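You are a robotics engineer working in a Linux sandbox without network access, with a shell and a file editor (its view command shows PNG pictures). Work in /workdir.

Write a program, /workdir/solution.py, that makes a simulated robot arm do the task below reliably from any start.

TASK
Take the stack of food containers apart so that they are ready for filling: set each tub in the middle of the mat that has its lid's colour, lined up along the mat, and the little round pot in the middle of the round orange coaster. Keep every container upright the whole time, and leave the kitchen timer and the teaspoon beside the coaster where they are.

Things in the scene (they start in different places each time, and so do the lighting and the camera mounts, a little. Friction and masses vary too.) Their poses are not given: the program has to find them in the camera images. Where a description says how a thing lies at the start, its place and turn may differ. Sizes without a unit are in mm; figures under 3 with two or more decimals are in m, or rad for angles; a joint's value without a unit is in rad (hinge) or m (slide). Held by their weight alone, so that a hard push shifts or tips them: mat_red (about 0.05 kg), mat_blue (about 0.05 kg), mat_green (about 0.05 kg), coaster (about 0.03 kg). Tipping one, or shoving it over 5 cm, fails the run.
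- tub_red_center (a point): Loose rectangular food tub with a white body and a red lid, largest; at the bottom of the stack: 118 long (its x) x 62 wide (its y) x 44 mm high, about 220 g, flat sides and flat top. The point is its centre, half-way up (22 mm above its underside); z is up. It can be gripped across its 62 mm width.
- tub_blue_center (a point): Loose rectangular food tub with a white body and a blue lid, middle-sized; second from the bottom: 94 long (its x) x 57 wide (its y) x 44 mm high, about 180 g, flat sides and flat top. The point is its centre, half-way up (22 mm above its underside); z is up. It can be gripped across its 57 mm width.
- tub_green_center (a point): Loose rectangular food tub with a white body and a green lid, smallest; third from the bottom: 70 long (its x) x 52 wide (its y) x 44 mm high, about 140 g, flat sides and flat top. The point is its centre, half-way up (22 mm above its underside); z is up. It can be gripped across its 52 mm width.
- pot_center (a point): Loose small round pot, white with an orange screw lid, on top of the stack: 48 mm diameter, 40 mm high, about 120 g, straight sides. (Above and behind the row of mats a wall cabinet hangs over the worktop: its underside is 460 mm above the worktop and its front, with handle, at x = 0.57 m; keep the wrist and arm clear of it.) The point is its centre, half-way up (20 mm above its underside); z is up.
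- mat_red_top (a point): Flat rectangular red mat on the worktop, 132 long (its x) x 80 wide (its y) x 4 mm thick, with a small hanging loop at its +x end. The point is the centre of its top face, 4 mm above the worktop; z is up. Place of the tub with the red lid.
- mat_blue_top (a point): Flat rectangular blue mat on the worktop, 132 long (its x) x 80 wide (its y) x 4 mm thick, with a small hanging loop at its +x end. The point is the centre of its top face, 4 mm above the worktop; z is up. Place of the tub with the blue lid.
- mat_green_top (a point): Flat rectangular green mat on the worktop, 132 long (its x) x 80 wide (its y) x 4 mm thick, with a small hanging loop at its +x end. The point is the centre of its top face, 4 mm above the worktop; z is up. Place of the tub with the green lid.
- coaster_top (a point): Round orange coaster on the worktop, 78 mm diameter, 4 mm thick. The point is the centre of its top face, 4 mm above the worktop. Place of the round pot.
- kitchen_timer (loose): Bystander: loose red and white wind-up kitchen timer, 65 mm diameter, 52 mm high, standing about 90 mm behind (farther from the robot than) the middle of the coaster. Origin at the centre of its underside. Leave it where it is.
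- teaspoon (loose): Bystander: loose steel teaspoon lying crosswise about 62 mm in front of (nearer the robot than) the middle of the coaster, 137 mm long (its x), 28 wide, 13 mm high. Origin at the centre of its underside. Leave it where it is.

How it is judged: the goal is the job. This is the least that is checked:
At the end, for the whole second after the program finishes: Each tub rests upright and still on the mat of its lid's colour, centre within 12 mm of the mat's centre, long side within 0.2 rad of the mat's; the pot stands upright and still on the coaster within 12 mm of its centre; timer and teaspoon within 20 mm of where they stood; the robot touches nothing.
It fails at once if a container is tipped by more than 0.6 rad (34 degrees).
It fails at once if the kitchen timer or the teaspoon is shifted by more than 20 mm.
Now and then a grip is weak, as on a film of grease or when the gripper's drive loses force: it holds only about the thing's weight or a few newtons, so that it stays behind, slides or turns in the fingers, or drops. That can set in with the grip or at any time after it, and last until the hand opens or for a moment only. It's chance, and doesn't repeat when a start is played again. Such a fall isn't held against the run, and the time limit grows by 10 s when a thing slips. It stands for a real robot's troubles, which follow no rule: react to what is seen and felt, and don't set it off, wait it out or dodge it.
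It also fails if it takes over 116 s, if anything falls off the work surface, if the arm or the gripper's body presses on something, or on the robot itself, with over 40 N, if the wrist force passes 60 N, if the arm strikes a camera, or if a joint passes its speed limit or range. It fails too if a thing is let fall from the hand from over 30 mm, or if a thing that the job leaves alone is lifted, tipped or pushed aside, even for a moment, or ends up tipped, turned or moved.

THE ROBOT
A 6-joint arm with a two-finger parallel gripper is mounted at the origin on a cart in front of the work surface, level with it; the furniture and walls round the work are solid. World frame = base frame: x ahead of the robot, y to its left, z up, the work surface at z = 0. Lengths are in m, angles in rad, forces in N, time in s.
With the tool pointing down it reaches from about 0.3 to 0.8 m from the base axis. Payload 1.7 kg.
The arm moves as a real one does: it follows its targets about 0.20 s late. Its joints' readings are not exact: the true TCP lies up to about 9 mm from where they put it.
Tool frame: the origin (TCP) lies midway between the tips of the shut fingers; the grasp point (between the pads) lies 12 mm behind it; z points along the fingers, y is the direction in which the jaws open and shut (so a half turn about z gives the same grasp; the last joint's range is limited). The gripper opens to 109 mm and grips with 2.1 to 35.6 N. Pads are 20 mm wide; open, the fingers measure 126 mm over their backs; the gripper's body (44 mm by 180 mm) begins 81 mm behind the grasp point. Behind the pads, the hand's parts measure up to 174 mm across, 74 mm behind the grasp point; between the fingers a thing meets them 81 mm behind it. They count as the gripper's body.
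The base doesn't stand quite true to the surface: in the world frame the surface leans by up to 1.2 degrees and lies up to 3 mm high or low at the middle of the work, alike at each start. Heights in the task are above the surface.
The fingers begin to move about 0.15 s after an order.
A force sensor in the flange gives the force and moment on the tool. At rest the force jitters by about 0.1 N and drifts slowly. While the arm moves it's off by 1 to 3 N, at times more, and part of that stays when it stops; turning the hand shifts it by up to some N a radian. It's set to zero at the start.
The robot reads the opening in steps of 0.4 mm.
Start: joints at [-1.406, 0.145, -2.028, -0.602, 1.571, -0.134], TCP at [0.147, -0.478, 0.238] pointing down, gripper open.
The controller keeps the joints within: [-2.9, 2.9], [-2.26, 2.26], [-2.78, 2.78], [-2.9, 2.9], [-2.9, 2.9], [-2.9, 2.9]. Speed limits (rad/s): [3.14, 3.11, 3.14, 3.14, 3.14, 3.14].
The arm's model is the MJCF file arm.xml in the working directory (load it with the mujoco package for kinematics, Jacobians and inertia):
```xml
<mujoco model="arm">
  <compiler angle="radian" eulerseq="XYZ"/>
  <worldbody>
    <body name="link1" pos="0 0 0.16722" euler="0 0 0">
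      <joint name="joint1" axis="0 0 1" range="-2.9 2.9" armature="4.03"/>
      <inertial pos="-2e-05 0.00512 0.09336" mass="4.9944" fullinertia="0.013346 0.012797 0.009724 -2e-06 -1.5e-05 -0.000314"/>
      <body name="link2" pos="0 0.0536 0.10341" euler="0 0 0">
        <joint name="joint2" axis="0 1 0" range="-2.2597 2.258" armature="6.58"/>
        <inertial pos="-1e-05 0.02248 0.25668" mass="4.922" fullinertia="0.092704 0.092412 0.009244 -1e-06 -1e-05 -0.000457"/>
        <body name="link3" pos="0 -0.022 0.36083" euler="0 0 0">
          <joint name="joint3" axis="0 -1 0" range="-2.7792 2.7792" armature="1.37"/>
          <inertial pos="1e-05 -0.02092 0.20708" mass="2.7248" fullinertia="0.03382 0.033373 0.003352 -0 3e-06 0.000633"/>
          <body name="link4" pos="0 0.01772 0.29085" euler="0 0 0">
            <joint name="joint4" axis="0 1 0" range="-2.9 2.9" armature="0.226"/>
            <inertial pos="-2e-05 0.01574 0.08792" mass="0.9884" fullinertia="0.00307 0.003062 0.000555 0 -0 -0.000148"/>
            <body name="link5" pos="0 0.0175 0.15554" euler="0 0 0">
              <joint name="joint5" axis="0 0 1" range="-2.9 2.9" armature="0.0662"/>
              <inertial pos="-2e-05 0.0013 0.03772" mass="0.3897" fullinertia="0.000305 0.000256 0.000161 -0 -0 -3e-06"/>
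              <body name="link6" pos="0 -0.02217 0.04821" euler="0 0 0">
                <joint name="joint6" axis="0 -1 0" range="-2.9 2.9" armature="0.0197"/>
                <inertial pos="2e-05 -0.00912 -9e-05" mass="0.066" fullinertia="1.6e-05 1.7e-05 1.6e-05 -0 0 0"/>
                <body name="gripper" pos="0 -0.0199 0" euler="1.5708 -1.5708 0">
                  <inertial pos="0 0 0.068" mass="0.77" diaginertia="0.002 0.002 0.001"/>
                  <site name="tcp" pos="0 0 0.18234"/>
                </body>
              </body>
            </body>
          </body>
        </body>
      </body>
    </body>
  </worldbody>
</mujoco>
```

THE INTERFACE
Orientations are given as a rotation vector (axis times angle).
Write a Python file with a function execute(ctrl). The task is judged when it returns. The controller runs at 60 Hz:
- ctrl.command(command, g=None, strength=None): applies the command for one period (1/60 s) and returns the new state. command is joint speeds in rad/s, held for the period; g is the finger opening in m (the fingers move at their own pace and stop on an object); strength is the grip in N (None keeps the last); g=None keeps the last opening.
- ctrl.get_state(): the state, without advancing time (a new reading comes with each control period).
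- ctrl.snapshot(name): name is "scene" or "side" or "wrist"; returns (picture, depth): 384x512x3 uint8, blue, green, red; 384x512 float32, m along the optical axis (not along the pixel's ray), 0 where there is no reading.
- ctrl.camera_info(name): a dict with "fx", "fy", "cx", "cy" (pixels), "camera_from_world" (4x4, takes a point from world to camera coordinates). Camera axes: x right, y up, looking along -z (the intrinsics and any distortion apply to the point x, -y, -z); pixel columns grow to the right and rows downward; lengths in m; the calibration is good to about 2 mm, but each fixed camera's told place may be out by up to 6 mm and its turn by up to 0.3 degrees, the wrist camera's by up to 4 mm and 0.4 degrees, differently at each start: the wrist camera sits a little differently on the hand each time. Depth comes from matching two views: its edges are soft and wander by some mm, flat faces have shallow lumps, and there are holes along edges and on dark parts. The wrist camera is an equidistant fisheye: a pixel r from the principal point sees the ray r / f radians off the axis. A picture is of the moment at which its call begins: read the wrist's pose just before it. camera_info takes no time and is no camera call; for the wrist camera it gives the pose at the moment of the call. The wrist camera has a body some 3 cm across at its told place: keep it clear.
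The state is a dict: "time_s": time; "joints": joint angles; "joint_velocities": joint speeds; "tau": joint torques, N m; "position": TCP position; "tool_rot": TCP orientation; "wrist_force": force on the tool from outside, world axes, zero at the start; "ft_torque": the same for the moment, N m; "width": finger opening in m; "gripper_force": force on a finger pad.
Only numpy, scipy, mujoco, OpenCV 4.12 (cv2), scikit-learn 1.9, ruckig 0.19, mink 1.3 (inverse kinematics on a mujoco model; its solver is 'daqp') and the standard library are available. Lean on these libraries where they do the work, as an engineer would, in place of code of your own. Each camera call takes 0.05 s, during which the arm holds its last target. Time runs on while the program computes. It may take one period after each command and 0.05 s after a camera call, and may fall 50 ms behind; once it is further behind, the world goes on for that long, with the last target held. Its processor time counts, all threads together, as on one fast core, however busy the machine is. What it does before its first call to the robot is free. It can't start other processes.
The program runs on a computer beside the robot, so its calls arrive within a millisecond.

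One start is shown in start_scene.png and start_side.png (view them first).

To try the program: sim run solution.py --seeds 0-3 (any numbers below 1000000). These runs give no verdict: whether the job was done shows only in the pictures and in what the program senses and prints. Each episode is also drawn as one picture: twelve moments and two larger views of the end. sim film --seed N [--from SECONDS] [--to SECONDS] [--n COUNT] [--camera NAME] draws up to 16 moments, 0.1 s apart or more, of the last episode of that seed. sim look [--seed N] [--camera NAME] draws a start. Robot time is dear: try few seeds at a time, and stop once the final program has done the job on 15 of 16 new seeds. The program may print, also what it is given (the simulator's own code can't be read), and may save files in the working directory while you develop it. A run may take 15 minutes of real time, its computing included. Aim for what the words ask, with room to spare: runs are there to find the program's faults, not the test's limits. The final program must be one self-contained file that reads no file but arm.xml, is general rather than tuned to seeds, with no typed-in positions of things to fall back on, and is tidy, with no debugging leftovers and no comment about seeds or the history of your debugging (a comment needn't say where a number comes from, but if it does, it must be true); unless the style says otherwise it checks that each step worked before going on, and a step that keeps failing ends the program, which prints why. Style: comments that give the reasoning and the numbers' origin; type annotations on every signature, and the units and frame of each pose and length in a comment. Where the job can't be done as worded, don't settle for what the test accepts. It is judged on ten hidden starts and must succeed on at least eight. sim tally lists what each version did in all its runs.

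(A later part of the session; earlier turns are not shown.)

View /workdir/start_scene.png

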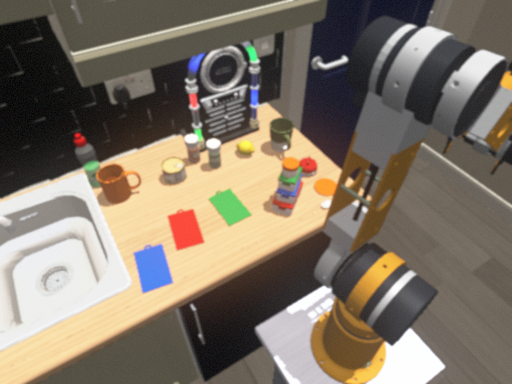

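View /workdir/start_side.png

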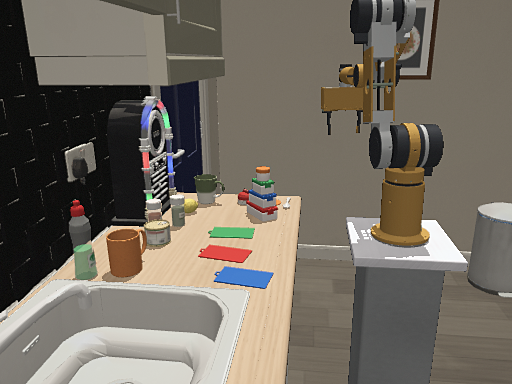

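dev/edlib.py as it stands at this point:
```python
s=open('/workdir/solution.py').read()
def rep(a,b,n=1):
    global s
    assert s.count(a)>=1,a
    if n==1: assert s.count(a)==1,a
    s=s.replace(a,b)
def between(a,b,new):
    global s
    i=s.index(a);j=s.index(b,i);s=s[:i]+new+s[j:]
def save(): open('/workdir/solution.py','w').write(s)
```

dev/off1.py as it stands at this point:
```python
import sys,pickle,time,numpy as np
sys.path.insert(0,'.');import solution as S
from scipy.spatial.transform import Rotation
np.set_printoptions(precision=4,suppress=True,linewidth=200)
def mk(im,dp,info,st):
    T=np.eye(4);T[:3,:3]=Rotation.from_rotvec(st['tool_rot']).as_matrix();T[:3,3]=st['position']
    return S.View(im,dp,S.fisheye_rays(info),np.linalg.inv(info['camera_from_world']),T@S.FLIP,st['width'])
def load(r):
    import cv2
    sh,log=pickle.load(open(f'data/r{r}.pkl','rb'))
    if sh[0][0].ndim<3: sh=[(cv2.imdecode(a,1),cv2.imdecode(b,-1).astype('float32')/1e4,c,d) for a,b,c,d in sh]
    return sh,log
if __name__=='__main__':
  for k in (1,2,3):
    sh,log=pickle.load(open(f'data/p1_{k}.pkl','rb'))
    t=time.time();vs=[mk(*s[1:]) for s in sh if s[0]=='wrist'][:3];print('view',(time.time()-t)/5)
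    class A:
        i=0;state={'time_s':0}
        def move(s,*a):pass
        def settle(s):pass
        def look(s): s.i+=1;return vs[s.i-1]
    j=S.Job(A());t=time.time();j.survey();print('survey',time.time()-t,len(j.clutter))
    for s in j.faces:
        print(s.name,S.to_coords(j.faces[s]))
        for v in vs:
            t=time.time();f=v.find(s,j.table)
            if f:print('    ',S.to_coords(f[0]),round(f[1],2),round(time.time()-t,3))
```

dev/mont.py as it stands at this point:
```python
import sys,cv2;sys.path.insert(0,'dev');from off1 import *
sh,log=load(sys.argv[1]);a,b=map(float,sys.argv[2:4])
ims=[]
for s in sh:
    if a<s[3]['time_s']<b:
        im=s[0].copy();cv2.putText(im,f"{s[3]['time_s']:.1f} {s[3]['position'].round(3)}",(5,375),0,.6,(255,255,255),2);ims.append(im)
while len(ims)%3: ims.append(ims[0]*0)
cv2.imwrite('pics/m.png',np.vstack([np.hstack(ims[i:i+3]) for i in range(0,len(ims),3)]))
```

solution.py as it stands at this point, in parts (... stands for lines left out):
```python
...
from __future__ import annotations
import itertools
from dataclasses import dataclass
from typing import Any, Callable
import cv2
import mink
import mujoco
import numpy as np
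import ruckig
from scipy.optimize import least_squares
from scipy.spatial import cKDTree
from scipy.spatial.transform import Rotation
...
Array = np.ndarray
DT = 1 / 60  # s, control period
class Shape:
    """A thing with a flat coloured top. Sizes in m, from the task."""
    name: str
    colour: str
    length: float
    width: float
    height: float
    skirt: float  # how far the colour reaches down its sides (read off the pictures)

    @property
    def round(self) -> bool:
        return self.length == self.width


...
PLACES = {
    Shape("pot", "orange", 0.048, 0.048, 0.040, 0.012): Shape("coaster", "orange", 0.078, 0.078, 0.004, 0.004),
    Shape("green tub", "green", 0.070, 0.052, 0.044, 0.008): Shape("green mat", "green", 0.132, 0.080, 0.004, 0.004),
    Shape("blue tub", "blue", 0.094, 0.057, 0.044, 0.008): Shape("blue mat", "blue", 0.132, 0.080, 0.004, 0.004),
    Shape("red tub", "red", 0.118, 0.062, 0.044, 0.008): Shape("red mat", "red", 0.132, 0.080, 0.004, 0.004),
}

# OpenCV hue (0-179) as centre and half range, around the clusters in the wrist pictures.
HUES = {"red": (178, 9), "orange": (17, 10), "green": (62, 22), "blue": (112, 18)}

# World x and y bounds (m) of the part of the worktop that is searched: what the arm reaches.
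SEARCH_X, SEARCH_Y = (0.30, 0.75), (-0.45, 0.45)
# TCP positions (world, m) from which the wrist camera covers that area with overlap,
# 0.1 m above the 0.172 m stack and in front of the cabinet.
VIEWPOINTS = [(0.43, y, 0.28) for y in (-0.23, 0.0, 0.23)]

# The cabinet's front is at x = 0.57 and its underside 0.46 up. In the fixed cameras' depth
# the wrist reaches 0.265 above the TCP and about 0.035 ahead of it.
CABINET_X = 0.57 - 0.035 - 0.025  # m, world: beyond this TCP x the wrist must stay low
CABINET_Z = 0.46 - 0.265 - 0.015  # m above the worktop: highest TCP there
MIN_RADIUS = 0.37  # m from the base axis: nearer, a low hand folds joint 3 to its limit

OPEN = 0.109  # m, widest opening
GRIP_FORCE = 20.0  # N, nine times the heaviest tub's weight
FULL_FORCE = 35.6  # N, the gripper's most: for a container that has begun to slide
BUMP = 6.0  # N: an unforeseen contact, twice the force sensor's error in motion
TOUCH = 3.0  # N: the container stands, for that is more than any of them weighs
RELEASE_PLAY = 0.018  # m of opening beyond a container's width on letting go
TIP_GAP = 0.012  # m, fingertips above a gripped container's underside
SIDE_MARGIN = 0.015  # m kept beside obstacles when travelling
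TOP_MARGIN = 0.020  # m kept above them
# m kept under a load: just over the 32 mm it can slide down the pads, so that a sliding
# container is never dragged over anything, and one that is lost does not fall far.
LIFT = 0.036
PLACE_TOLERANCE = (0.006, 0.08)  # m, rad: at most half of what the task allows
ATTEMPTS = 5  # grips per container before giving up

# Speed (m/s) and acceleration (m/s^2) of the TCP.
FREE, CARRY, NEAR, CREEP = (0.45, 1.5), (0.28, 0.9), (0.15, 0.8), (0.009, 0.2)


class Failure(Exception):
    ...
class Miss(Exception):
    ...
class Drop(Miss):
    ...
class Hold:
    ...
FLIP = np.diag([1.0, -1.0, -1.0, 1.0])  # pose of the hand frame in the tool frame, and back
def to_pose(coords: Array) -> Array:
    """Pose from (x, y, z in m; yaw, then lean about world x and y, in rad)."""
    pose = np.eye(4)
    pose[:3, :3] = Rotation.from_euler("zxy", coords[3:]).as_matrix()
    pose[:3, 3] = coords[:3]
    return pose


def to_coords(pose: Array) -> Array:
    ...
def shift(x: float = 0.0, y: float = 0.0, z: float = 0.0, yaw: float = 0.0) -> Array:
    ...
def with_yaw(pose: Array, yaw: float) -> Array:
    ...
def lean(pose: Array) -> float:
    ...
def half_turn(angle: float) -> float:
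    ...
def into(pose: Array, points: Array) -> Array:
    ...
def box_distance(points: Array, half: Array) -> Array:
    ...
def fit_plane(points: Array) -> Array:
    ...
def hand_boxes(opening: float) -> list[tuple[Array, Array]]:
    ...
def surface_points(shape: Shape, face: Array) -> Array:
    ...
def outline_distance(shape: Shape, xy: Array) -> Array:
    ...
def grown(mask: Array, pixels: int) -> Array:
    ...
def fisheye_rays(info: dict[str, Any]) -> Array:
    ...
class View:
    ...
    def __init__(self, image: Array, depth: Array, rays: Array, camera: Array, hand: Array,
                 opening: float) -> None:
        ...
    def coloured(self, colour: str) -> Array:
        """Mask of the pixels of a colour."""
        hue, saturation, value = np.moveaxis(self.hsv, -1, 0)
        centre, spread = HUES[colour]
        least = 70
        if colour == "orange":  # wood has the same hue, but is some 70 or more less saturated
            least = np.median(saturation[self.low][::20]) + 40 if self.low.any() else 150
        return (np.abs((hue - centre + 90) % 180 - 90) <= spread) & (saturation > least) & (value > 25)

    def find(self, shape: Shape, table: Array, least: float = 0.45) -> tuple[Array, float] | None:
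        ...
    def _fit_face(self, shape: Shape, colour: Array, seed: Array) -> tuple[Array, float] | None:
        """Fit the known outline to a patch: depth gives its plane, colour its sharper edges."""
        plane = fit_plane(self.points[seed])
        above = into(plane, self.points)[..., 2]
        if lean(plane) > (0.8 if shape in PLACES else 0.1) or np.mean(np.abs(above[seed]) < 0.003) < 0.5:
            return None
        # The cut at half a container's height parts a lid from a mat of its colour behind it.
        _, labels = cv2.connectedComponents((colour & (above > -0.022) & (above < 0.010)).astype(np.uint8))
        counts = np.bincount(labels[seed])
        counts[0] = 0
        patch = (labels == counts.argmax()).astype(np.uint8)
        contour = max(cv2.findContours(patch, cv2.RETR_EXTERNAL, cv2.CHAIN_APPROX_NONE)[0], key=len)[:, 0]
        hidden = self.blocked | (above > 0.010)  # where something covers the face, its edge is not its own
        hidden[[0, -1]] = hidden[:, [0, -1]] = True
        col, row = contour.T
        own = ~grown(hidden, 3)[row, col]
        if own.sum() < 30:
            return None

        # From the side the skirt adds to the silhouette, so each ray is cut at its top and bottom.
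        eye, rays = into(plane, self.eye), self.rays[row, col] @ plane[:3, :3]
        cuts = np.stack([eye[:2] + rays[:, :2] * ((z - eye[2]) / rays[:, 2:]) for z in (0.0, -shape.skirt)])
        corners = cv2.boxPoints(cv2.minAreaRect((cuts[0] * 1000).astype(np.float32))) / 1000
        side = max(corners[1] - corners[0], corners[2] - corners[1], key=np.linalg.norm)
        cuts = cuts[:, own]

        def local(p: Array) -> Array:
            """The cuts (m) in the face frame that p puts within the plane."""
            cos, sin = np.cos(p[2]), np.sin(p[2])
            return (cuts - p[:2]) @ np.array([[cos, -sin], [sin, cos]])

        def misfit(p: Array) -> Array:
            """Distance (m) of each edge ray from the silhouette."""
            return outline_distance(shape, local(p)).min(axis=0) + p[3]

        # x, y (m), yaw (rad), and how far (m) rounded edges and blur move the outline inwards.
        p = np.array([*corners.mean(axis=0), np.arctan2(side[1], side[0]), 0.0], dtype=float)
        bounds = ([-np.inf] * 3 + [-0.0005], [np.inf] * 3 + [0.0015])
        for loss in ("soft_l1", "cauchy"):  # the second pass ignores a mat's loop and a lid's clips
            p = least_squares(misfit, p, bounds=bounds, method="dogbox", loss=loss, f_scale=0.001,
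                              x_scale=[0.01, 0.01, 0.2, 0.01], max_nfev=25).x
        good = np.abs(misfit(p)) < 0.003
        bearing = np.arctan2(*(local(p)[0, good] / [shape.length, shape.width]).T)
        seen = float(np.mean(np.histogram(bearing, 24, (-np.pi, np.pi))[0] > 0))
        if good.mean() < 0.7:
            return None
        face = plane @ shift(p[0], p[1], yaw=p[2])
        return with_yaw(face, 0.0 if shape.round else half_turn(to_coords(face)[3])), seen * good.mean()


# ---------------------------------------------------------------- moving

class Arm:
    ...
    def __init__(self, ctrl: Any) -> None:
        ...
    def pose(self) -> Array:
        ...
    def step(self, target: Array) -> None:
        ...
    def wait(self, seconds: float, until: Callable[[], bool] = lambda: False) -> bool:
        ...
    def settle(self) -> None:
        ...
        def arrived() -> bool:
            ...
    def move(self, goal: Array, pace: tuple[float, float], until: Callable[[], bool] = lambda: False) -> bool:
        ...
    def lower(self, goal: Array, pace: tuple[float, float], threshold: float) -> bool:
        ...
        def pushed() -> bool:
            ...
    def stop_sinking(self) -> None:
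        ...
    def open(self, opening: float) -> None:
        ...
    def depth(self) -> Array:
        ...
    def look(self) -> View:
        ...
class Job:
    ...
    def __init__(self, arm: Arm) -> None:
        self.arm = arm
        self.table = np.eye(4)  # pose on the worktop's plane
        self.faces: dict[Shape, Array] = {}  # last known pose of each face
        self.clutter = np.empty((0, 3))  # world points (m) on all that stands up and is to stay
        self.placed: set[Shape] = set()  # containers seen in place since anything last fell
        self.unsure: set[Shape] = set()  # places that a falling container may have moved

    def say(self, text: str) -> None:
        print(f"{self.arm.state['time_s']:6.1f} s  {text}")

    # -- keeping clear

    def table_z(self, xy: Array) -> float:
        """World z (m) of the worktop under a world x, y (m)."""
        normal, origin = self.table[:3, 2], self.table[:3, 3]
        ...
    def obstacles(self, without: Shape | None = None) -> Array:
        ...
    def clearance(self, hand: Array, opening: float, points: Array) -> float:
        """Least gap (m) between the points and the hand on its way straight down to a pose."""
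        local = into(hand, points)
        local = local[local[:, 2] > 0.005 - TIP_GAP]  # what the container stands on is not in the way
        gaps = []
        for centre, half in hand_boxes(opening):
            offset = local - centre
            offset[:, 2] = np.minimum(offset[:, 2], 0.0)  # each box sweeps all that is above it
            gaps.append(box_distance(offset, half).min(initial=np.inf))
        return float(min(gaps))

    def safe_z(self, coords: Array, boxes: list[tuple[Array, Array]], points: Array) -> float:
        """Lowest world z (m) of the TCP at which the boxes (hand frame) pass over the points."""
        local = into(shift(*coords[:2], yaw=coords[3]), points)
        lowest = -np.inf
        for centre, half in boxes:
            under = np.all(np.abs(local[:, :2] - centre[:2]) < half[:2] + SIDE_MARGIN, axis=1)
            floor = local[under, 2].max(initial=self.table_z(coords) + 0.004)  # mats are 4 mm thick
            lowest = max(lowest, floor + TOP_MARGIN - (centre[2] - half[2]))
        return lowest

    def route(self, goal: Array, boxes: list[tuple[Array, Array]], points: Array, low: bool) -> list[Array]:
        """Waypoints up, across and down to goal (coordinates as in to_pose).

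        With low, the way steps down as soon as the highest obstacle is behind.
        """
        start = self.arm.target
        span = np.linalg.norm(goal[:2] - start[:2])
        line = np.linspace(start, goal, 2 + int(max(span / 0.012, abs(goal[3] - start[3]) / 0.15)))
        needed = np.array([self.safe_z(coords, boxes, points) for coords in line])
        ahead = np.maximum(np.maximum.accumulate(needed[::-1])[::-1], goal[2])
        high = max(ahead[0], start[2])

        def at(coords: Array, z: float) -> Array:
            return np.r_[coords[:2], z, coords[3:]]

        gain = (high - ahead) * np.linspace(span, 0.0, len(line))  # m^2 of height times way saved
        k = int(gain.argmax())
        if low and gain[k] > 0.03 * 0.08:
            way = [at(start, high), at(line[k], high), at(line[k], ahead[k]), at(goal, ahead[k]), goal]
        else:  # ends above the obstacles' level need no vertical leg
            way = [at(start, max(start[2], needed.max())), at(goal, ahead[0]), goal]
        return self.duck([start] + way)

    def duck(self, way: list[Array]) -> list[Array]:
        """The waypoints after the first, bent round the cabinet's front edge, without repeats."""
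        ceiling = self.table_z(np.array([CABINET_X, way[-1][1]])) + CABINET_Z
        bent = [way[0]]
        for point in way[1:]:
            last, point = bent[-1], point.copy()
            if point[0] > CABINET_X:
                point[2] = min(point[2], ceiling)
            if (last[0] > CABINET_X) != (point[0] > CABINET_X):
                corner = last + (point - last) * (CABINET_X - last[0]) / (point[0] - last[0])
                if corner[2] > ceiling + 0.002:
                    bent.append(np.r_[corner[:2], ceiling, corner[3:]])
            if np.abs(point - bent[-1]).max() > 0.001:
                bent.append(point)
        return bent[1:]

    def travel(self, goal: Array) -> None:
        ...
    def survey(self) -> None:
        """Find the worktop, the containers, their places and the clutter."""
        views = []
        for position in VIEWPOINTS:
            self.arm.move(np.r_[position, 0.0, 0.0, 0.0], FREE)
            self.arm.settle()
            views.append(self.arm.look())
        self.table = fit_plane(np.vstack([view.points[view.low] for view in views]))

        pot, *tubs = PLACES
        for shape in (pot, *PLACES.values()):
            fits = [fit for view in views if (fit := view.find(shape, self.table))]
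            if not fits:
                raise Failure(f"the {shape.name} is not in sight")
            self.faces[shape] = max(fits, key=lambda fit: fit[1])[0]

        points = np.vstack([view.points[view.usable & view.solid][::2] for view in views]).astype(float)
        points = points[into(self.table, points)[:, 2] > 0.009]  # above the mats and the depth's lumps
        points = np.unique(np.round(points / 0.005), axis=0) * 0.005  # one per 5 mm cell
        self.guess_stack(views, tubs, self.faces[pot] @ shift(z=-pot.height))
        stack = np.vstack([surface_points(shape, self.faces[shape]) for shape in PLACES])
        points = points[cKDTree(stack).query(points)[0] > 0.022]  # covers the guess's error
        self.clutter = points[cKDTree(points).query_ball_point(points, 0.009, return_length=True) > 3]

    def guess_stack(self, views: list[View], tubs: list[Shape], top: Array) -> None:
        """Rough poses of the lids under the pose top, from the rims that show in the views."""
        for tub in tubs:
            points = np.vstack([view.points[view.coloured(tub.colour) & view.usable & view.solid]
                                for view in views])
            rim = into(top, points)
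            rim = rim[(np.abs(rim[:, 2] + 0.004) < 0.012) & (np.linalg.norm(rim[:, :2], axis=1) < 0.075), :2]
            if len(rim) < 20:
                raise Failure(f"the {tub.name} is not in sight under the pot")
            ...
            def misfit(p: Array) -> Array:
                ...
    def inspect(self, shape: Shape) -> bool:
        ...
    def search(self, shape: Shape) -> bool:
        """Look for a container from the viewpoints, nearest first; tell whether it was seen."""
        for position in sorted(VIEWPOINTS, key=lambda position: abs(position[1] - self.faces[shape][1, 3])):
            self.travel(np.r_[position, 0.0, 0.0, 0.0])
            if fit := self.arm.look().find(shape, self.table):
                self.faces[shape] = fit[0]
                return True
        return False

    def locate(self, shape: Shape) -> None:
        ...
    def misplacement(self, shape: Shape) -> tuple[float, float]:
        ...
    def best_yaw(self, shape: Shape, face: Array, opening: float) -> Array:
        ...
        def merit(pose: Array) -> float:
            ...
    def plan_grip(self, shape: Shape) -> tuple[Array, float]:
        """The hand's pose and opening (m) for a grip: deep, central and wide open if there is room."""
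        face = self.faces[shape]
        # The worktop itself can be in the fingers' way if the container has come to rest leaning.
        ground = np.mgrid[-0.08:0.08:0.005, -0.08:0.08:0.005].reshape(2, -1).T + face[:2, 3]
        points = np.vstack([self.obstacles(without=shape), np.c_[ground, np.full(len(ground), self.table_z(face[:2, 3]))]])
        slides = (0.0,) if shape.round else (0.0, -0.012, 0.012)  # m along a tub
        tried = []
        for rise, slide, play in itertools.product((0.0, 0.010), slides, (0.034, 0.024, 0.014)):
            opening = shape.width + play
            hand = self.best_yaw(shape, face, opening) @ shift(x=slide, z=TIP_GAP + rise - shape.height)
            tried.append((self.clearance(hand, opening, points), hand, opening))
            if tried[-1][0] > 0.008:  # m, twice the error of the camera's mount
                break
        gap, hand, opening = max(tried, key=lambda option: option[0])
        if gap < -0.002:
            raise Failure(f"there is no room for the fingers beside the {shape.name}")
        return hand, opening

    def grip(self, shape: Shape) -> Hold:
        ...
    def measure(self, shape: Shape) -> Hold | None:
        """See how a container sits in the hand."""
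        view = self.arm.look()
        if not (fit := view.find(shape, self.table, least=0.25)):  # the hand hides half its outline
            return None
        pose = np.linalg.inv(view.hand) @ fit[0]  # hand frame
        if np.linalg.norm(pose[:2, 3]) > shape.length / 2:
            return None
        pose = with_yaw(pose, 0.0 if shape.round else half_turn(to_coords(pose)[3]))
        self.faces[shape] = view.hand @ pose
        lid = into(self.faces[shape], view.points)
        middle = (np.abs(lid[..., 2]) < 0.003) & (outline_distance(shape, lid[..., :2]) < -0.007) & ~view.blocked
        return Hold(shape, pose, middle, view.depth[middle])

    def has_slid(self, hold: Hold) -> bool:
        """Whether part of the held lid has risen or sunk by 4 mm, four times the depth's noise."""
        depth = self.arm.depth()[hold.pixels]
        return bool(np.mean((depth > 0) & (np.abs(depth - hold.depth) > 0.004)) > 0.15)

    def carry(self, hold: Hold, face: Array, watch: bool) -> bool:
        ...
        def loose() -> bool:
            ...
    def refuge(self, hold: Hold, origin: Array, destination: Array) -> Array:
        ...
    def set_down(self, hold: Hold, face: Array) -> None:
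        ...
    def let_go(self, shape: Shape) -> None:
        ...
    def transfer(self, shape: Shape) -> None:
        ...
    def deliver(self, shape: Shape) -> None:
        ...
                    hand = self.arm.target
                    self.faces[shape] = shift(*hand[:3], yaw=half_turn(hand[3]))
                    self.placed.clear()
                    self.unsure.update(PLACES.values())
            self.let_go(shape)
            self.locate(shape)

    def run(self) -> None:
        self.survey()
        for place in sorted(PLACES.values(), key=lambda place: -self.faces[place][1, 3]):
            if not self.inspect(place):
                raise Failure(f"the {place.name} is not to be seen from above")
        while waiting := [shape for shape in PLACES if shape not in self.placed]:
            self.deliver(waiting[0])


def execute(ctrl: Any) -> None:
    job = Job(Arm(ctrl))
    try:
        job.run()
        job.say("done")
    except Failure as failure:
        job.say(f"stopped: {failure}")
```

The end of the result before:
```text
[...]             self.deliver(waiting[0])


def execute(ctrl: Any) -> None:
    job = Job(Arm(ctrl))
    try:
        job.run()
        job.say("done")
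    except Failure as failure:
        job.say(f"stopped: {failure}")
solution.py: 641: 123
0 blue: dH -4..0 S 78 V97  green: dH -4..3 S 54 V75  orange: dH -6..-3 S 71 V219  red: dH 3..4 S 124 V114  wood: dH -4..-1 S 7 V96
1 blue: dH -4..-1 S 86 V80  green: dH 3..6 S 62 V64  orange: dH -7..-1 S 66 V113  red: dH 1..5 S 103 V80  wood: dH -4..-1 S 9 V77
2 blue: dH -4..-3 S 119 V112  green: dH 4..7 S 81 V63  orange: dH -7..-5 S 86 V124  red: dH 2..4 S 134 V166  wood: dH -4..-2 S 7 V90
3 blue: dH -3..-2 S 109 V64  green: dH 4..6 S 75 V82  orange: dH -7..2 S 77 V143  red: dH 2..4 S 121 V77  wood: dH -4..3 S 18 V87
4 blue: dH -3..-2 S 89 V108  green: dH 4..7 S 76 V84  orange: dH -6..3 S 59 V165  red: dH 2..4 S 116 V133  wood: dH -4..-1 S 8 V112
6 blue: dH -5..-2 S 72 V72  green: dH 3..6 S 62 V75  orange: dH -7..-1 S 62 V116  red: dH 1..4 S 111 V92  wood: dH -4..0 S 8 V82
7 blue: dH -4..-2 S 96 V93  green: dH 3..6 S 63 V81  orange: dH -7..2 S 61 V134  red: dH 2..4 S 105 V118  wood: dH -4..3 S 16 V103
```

```bash
cd /workdir; python - <<'E'
import sys,re;sys.path.insert(0,'dev')
from edlib import *
rep('''VIEWPOINTS = [(0.43, y, 0.28) for y in (-0.23, 0.0, 0.23)]
''','''VIEWPOINTS = [(0.42, y, 0.28) for y in (-0.23, 0.0, 0.23)]
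# Others between and beside them, for when the stack or a finger hides something.
SPARE_VIEWPOINTS = [(0.39, y, 0.28) for y in (0.33, 0.11, -0.11, -0.33)]
''')
rep('from which the wrist camera covers that area with overlap,','from which the wrist camera covers the worktop with overlap,')
rep('(read off the pictures)','(estimated from the pictures)')
rep('but is some 70 or more less saturated','but its saturation is lower by some 60 or more')
rep("four times the depth's noise","well over the depth's noise")
between('        views = []\n','        points = np.vstack([view.points[view.usable & view.solid]','''        pot, *tubs = PLACES
        missing = wanted = [pot, *PLACES.values()]
        views: list[View] = []
        for position in VIEWPOINTS + SPARE_VIEWPOINTS:
            self.arm.move(np.r_[position, 0.0, 0.0, 0.0], FREE)
            self.arm.settle()
            views.append(self.arm.look())
            if len(views) < len(VIEWPOINTS):
                continue
            self.table = fit_plane(np.vstack([view.points[view.low] for view in views]))
            for shape in missing:
                if fits := [fit for view in views if (fit := view.find(shape, self.table))]:
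                    self.faces[shape] = max(fits, key=lambda fit: fit[1])[0]
            if not (missing := [shape for shape in wanted if shape not in self.faces]):
                break
        else:
            raise Failure(f"the {missing[0].name} is not in sight")

''')
rep('''        self.clutter = points[cKDTree(points).query_ball_point(points, 0.009, return_length=True) > 3]
''','''        neighbours = cKDTree(points).query_ball_point(points, 0.009, return_length=True)
        self.clutter = points[neighbours > 3]  # lone points are noise
''')
rep('''        for position in sorted(VIEWPOINTS, key=lambda position: abs(position[1] - self.faces[shape][1, 3])):
''','''        y = self.faces[shape][1, 3]
        for position in sorted(VIEWPOINTS + SPARE_VIEWPOINTS, key=lambda position: abs(position[1] - y)):
''')
rep('''        points = np.vstack([self.obstacles(without=shape), np.c_[ground, np.full(len(ground), self.table_z(face[:2, 3]))]])
''','''        ground = np.c_[ground, np.full(len(ground), self.table_z(face[:2, 3]))]
        points = np.vstack([self.obstacles(without=shape), ground])
''')
rep('''                raise Failure(f"the {place.name} is not to be seen from above")
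''','''                self.say(f"{place.name}: not seen from close by, so the survey's measurement stands")
''')
rep('''    def run(self) -> None:
''','''    def run(self) -> None:
        """Measure the places while they are bare, then deliver the containers from the top down."""
''')
rep('''    def say(self, text: str) -> None:
''','''    def say(self, text: str) -> None:
        """Print a line of progress."""
''')
rep('''def execute(ctrl: Any) -> None:
''','''def execute(ctrl: Any) -> None:
    """Do the job, or print why it had to stop."""
''')
rep('''        if low and gain[k] > 0.03 * 0.08:
''','''        if low and gain[k] > 0.03 * 0.08:  # less than 30 mm over 80 mm is not worth the two stops
''')
rep('''        """Least gap (m) between the points and the hand on its way straight down to a pose."""''','''        """Least gap (m) between points (world, m) and the hand, opened so far (m), on its way down to a pose."""''')
rep('''        """Lowest world z (m) of the TCP at which the boxes (hand frame) pass over the points."""''','''        """Lowest world z (m) of the TCP at which boxes (hand frame, m) pass over points (world, m).

        coords (as in to_pose) give the hand's x, y and yaw.
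        """''')
rep('''down to goal (coordinates as in to_pose).

        With low''','''down to goal (all as in to_pose) that keep the boxes over the points.

        With low''')
rep('"""The waypoints after the first, bent','"""The waypoints (as in to_pose) after the first, bent')
rep('''    """Pose from (x, y, z in m; yaw, then lean about world x and y, in rad)."""''','''    """Pose from coordinates: x, y, z (m), then yaw and the leans about the parent frame's x and y (rad)."""''')
save()
E
awk 'length>120{print FILENAME": "FNR": "length}' solution.py
cat > dev/off5.py <<'E'
import sys;sys.path.insert(0,'dev');from off1 import *
ls=S.least_squares
for r in (0,1,2,3,4,6,7):
    sh,log=load(r);vs=[mk(*s) for s in sh[:3]]
    class A:
        i=0;state={'time_s':0}
        def move(s,*a):pass
        def settle(s):pass
        def look(s): s.i+=1;return vs[s.i-1]
    j=S.Job(A());j.survey();out=[]
    for t in list(S.PLACES)[1:]:
        p=np.vstack([v.points[v.coloured(t.colour)&v.usable&v.solid] for v in vs]);q=S.into(j.faces[t],p)
        n=((abs(q[:,2]+.004)<.012)&(np.linalg.norm(q[:,:2],axis=1)<.075)).sum()
        for s in sh[7:]:
            if s[3]['gripper_force']>1:
                if abs(s[3]['width']-t.width)<.002: out.append((int(n),(S.to_coords(mk(*s).hand)-S.to_coords(j.faces[t]))[[0,1,3]].round(3).tolist()));break
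    print(r,out,[round(max(f[1] for v in vs if (f:=v.find(s,j.table))),2) for s in [list(S.PLACES)[0],*S.PLACES.values()]],len(j.clutter))
E
python dev/off5.py; sim run solution.py --seeds 100-103
```

```text
0 [(1447, [0.002, -0.005, -0.096]), (986, [-0.0, -0.004, 0.011]), (947, [0.002, -0.005, 0.016])] [np.float64(0.83), np.float64(1.0), np.float64(0.93), np.float64(0.93), np.float64(0.93)] 1532
1 [(2334, [0.002, 0.0, 0.003]), (1412, [0.002, 0.002, -0.026]), (1057, [0.003, 0.001, -0.005])] [np.float64(1.0), np.float64(1.0), np.float64(0.93), np.float64(0.93), np.float64(0.94)] 1342
2 [(2308, [0.0, -0.001, 0.015]), (1361, [-0.001, -0.002, -0.008]), (1043, [-0.002, -0.002, -0.022])] [np.float64(1.0), np.float64(1.0), np.float64(0.94), np.float64(0.93), np.float64(0.93)] 1467
3 [(1657, [0.0, 0.003, -0.029]), (787, [0.002, 0.005, -0.028]), (695, [0.001, 0.005, 0.025])] [np.float64(1.0), np.float64(1.0), np.float64(0.93), np.float64(0.93), np.float64(0.93)] 1327
4 [(2403, [0.002, -0.002, 0.007]), (1579, [0.002, -0.004, -0.021]), (1134, [0.001, -0.005, -0.018])] [np.float64(1.0), np.float64(1.0), np.float64(0.93), np.float64(0.93), np.float64(0.93)] 1634
6 [(1713, [0.002, -0.005, -0.005]), (991, [0.002, -0.008, 0.076])] [np.float64(1.0), np.float64(1.0), np.float64(0.93), np.float64(0.93), np.float64(0.93)] 1413
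7 [(1364, [0.0, 0.002, -0.045]), (1064, [0.0, 0.003, 0.031]), (618, [0.0, 0.004, -0.051])] [np.float64(1.0), np.float64(1.0), np.float64(0.93), np.float64(0.94), np.float64(0.93)] 1707
seed 100: ran (57.88 s, 0.35 s of it while the program computed)
  peaks (forces smoothed over 0.04 s; joint_speed as a share of its limit): {'wrist_N': 9.38, 'joint_speed': 0.43}
  printed:
      23.3 s  pot: in place, 1.9 mm and 0.005 rad off
      34.8 s  green tub: in place, 1.6 mm and 0.006 rad off
      47.0 s  blue tub: in place, 2.2 mm and 0.003 rad off
      56.5 s  red tub: in place, 1.8 mm and 0.017 rad off
      56.5 s  done
seed 101: ran (55.92 s, 0.28 s of it while the program computed)
  peaks (forces smoothed over 0.04 s; joint_speed as a share of its limit): {'wrist_N': 9.27, 'joint_speed': 0.47}
  printed:
      21.4 s  pot: in place, 2.0 mm and 0.002 rad off
      32.3 s  green tub: in place, 1.1 mm and 0.005 rad off
      43.5 s  blue tub: in place, 1.8 mm and 0.004 rad off
      54.6 s  red tub: in place, 1.5 mm and 0.001 rad off
      54.6 s  done
seed 102: ran (31.25 s, 0.35 s of it while the program computed)
  peaks (forces smoothed over 0.04 s; joint_speed as a share of its limit): {'wrist_N': 3.7, 'joint_speed': 0.42}
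  printed:
      13.1 s  pot: it is not to be seen between the fingers
      16.9 s  pot: it is not to be seen between the fingers
      20.6 s  pot: it is not to be seen between the fingers
      24.4 s  pot: it is not to be seen between the fingers
      28.1 s  pot: it is not to be seen between the fingers
      29.9 s  stopped: the pot is not in its place after 5 grips
seed 103: ran (56.28 s, 0.38 s of it while the program computed)
  peaks (forces smoothed over 0.04 s; joint_speed as a share of its limit): {'wrist_N': 6.97, 'joint_speed': 0.47}
  printed:
      23.2 s  pot: in place, 2.4 mm and 0.006 rad off
      34.6 s  green tub: in place, 1.0 mm and 0.013 rad off
      44.3 s  blue tub: in place, 0.9 mm and 0.005 rad off
      54.9 s  red tub: in place, 1.4 mm and 0.003 rad off
      54.9 s  done
seed 100 drawn, picture: /workdir/pics/film_20_100.png
seed 101 drawn, picture: /workdir/pics/film_20_101.png
seed 102 drawn, picture: /workdir/pics/film_20_102.png
seed 103 drawn, picture: /workdir/pics/film_20_103.png
4 run
```

```bash
cd /workdir; sed 's/^ATTEMPTS = 5/ATTEMPTS = 1/' solution.py | cat - dev/rec_tail.py > dev/rec.py; sim run dev/rec.py --seeds 102 | tail -5; python - <<'E'
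import sys,cv2;sys.path.insert(0,'dev');from off1 import *
table=S.to_pose(np.array([.45,0,.008,0,-.004,-.027]))
sh,log=load(8)
s=[s for s in sh if s[3]['gripper_force']>1][0];v=mk(*s)
pot=list(S.PLACES)[0]
print(np.median(v.hsv[...,1][v.low]),v.low.sum(),v.hsv[230,250],v.hsv[270,250],v.find(pot,table,0))
a=s[0].copy();a[v.coloured('orange')]=(0,255,0);b=s[0].copy();b[v.blocked]=(255,0,255);b[v.low]=(255,255,0)
cv2.imwrite('pics/m.png',cv2.resize(np.vstack([np.hstack([s[0],a]),np.hstack([b,cv2.applyColorMap(v.hsv[...,1].astype('uint8'),cv2.COLORMAP_TURBO)])]),None,fx=1.6,fy=1.6))
E
```

View /workdir/pics/m.png

```text
      13.2 s  pot: it is not to be seen between the fingers
      14.9 s  stopped: the pot is not in its place after 1 grips
    saved 8
seed 102 drawn, picture: /workdir/pics/film_21_102.png
1 run
106.0 85461 [ 12 208 216] [ 12 211 104] (array([[ 0.8107, -0.083 , -0.5796,  0.6925],
       [ 0.    ,  0.9899, -0.1418, -0.1459],
       [ 0.5855,  0.1149,  0.8025,  0.0571],
       [ 0.    ,  0.    ,  0.    ,  1.    ]]), np.float64(0.569277108433735))
```

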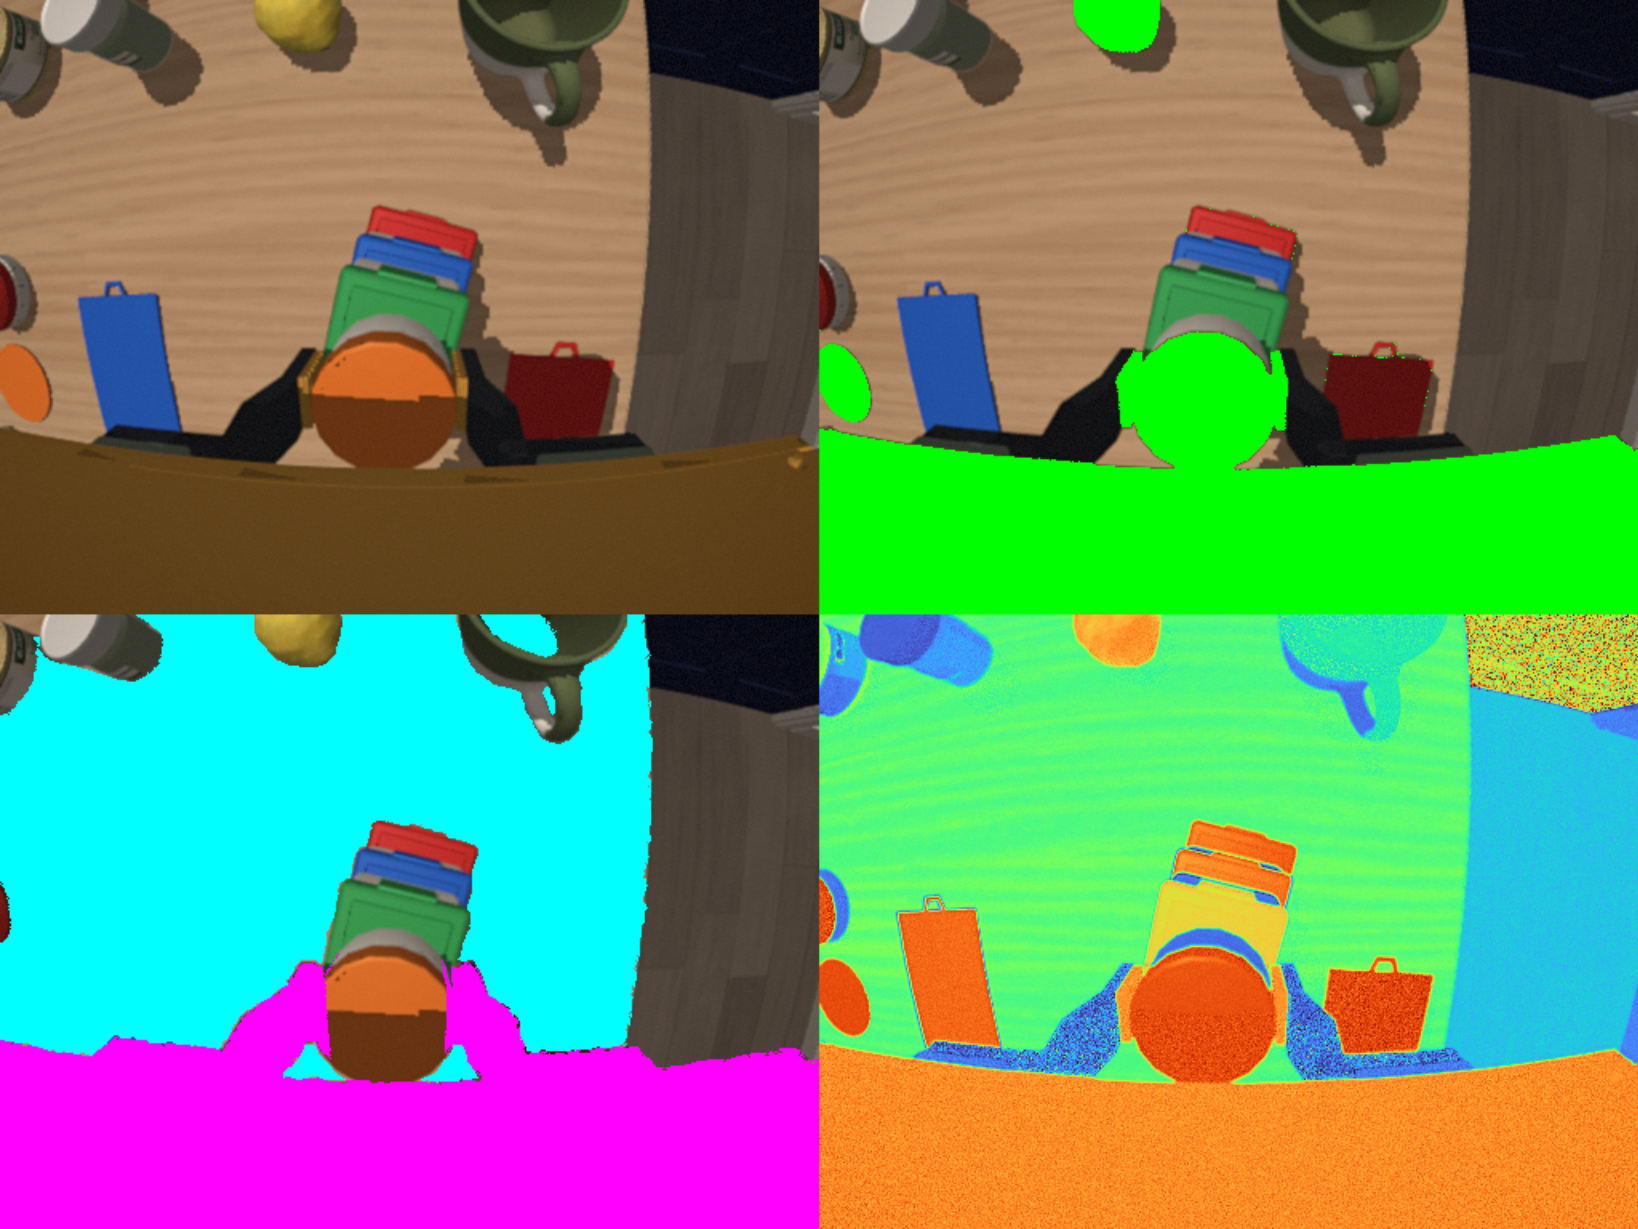

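```bash
cd /workdir; cp solution.py dev/old.py; python - <<'E'
import sys,re;sys.path.insert(0,'dev')
from edlib import *
between('    def find(','        seeds = ','''    def find(self, shape: Shape, table: Array, held: bool = False) -> tuple[Array, float] | None:
        """The pose of the shape's face and the share of its outline that fits, if it is in view.

        table is a pose on the worktop's plane. With held, only the hand is searched.
        """
        colour = self.coloured(shape.colour) & self.usable
        height = into(table, self.points)[..., 2]
        # Lids are 40 mm up or more and mats 4 mm: that tells those of one colour apart.
        level = height > 0.025 if shape in PLACES else height < 0.015
        if held:  # the largest lid's corners are 0.075 m from the TCP
            level &= np.linalg.norm(self.points - self.hand[:3, 3], axis=-1) < 0.1
        least = 0.25 if held else 0.45  # the hand hides half the outline of what it holds
''')
rep('''        if not (fit := view.find(shape, self.table, least=0.25)):  # the hand hides half its outline
''','''        if not (fit := view.find(shape, self.table, held=True)):
''')
rep('''        if good.mean() < 0.7:
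            return None
        face = plane @ shift(p[0], p[1], yaw=p[2])
''','''        face = plane @ shift(p[0], p[1], yaw=p[2])
        # Fruit or the timer's dome can have the right colour and outline, but no flat top.
        points = into(face, self.points[seed])
        middle = points[outline_distance(shape, points[:, :2]) < -0.003, 2]
        if good.mean() < 0.7 or np.sum(np.abs(middle) < 0.0025) <= 0.8 * len(middle):
            return None
''')
save()
E
cat > dev/off6.py <<'E'
import sys;sys.path.insert(0,'dev');from off1 import *
import old as O
table=S.to_pose(np.array([.45,0,.008,0,-.004,-.027]));n=0;held=[]
for r in range(0,9):
    sh,log=load(r)
    for s in sh:
        v=mk(*s);o=O.View.__new__(O.View);o.__dict__=v.__dict__
        for a,b in zip([*S.PLACES,*S.PLACES.values()],[*O.PLACES,*O.PLACES.values()]):
            h=s[3]['gripper_force']>1 and abs(s[3]['width']-a.width)<.002
            f=v.find(a,table,h);g=o.find(b,table,.25 if h else .45);n+=1
            if h: held.append(f[1] if f else 0)
            if bool(f)!=bool(g) or (f and abs(f[0]-g[0]).max()>.002): print(r,round(s[3]['time_s'],1),a.name,h,f and (S.to_coords(f[0]),round(f[1],2)),g and (S.to_coords(g[0]),round(g[1],2)))
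            elif f and (f[0][0,3]>.58 or S.lean(f[0])>.15): print('ODD',r,round(s[3]['time_s'],1),a.name,S.to_coords(f[0]),round(f[1],2))
print(n,np.sort(held)[:10])
E
python dev/off6.py
```

```text
ODD 0 1.5 blue tub [ 0.4142 -0.3055  0.1049 -0.4094  0.0614  0.1509] 0.56
ODD 0 1.5 red tub [ 0.4166 -0.3046  0.0631 -0.394   0.0486  0.1451] 0.53
0 4.1 pot False None (array([ 0.6938, -0.1196,  0.0553,  0.    , -0.5013, -0.1298]), np.float64(0.52))
0 25.7 pot False None (array([ 0.6876, -0.1517,  0.0558, -0.    ,  0.5824, -0.4861]), np.float64(0.46))
0 26.4 pot False None (array([ 0.69  , -0.1491,  0.0576,  0.    ,  0.3852, -0.3653]), np.float64(0.79))
ODD 1 4.1 red tub [ 0.5207  0.0201  0.0575 -0.1375 -0.2685  0.0123] 0.58
1 34.0 pot False (array([ 0.454 ,  0.2857,  0.0477,  0.    ,  0.0255, -0.0209]), np.float64(0.46)) (array([ 0.6851, -0.1325,  0.0575,  0.    , -0.2326, -0.6928]), np.float64(0.51))
ODD 3 4.1 blue tub [ 0.5126  0.2987  0.1037  0.1032  0.0305 -0.2299] 0.58
4 4.1 pot False None (array([ 0.6899, -0.1228,  0.0535,  0.    , -0.4981, -0.1969]), np.float64(0.6))
5 4.2 pot False None (array([ 0.6919, -0.123 ,  0.0558,  0.    , -0.46  , -0.3116]), np.float64(0.58))
6 4.2 pot False None (array([ 0.6919, -0.123 ,  0.0558,  0.    , -0.46  , -0.3116]), np.float64(0.58))
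ODD 6 46.9 green tub [ 0.4714 -0.1732  0.0597 -0.0499  0.1564  0.0092] 0.92
7 2.9 red tub False None (array([ 0.5276,  0.3066,  0.0491, -0.2139,  0.0348, -0.0325]), np.float64(0.62))
ODD 7 4.2 blue tub [ 0.5257  0.3043  0.0974 -0.1488  0.175  -0.0628] 0.58
ODD 8 1.6 blue tub [ 0.5107 -0.2015  0.1011 -0.2463 -0.058  -0.173 ] 0.58
8 13.2 pot True (array([ 0.5126, -0.1997,  0.179 , -0.    , -0.0129, -0.0268]), np.float64(0.46)) (array([ 0.6925, -0.1459,  0.0571,  0.    ,  0.1423, -0.6255]), np.float64(0.57))
1992 [0.2585 0.2857 0.3333 0.3701 0.375  0.375  0.3756 0.3959 0.4167 0.4167]
```

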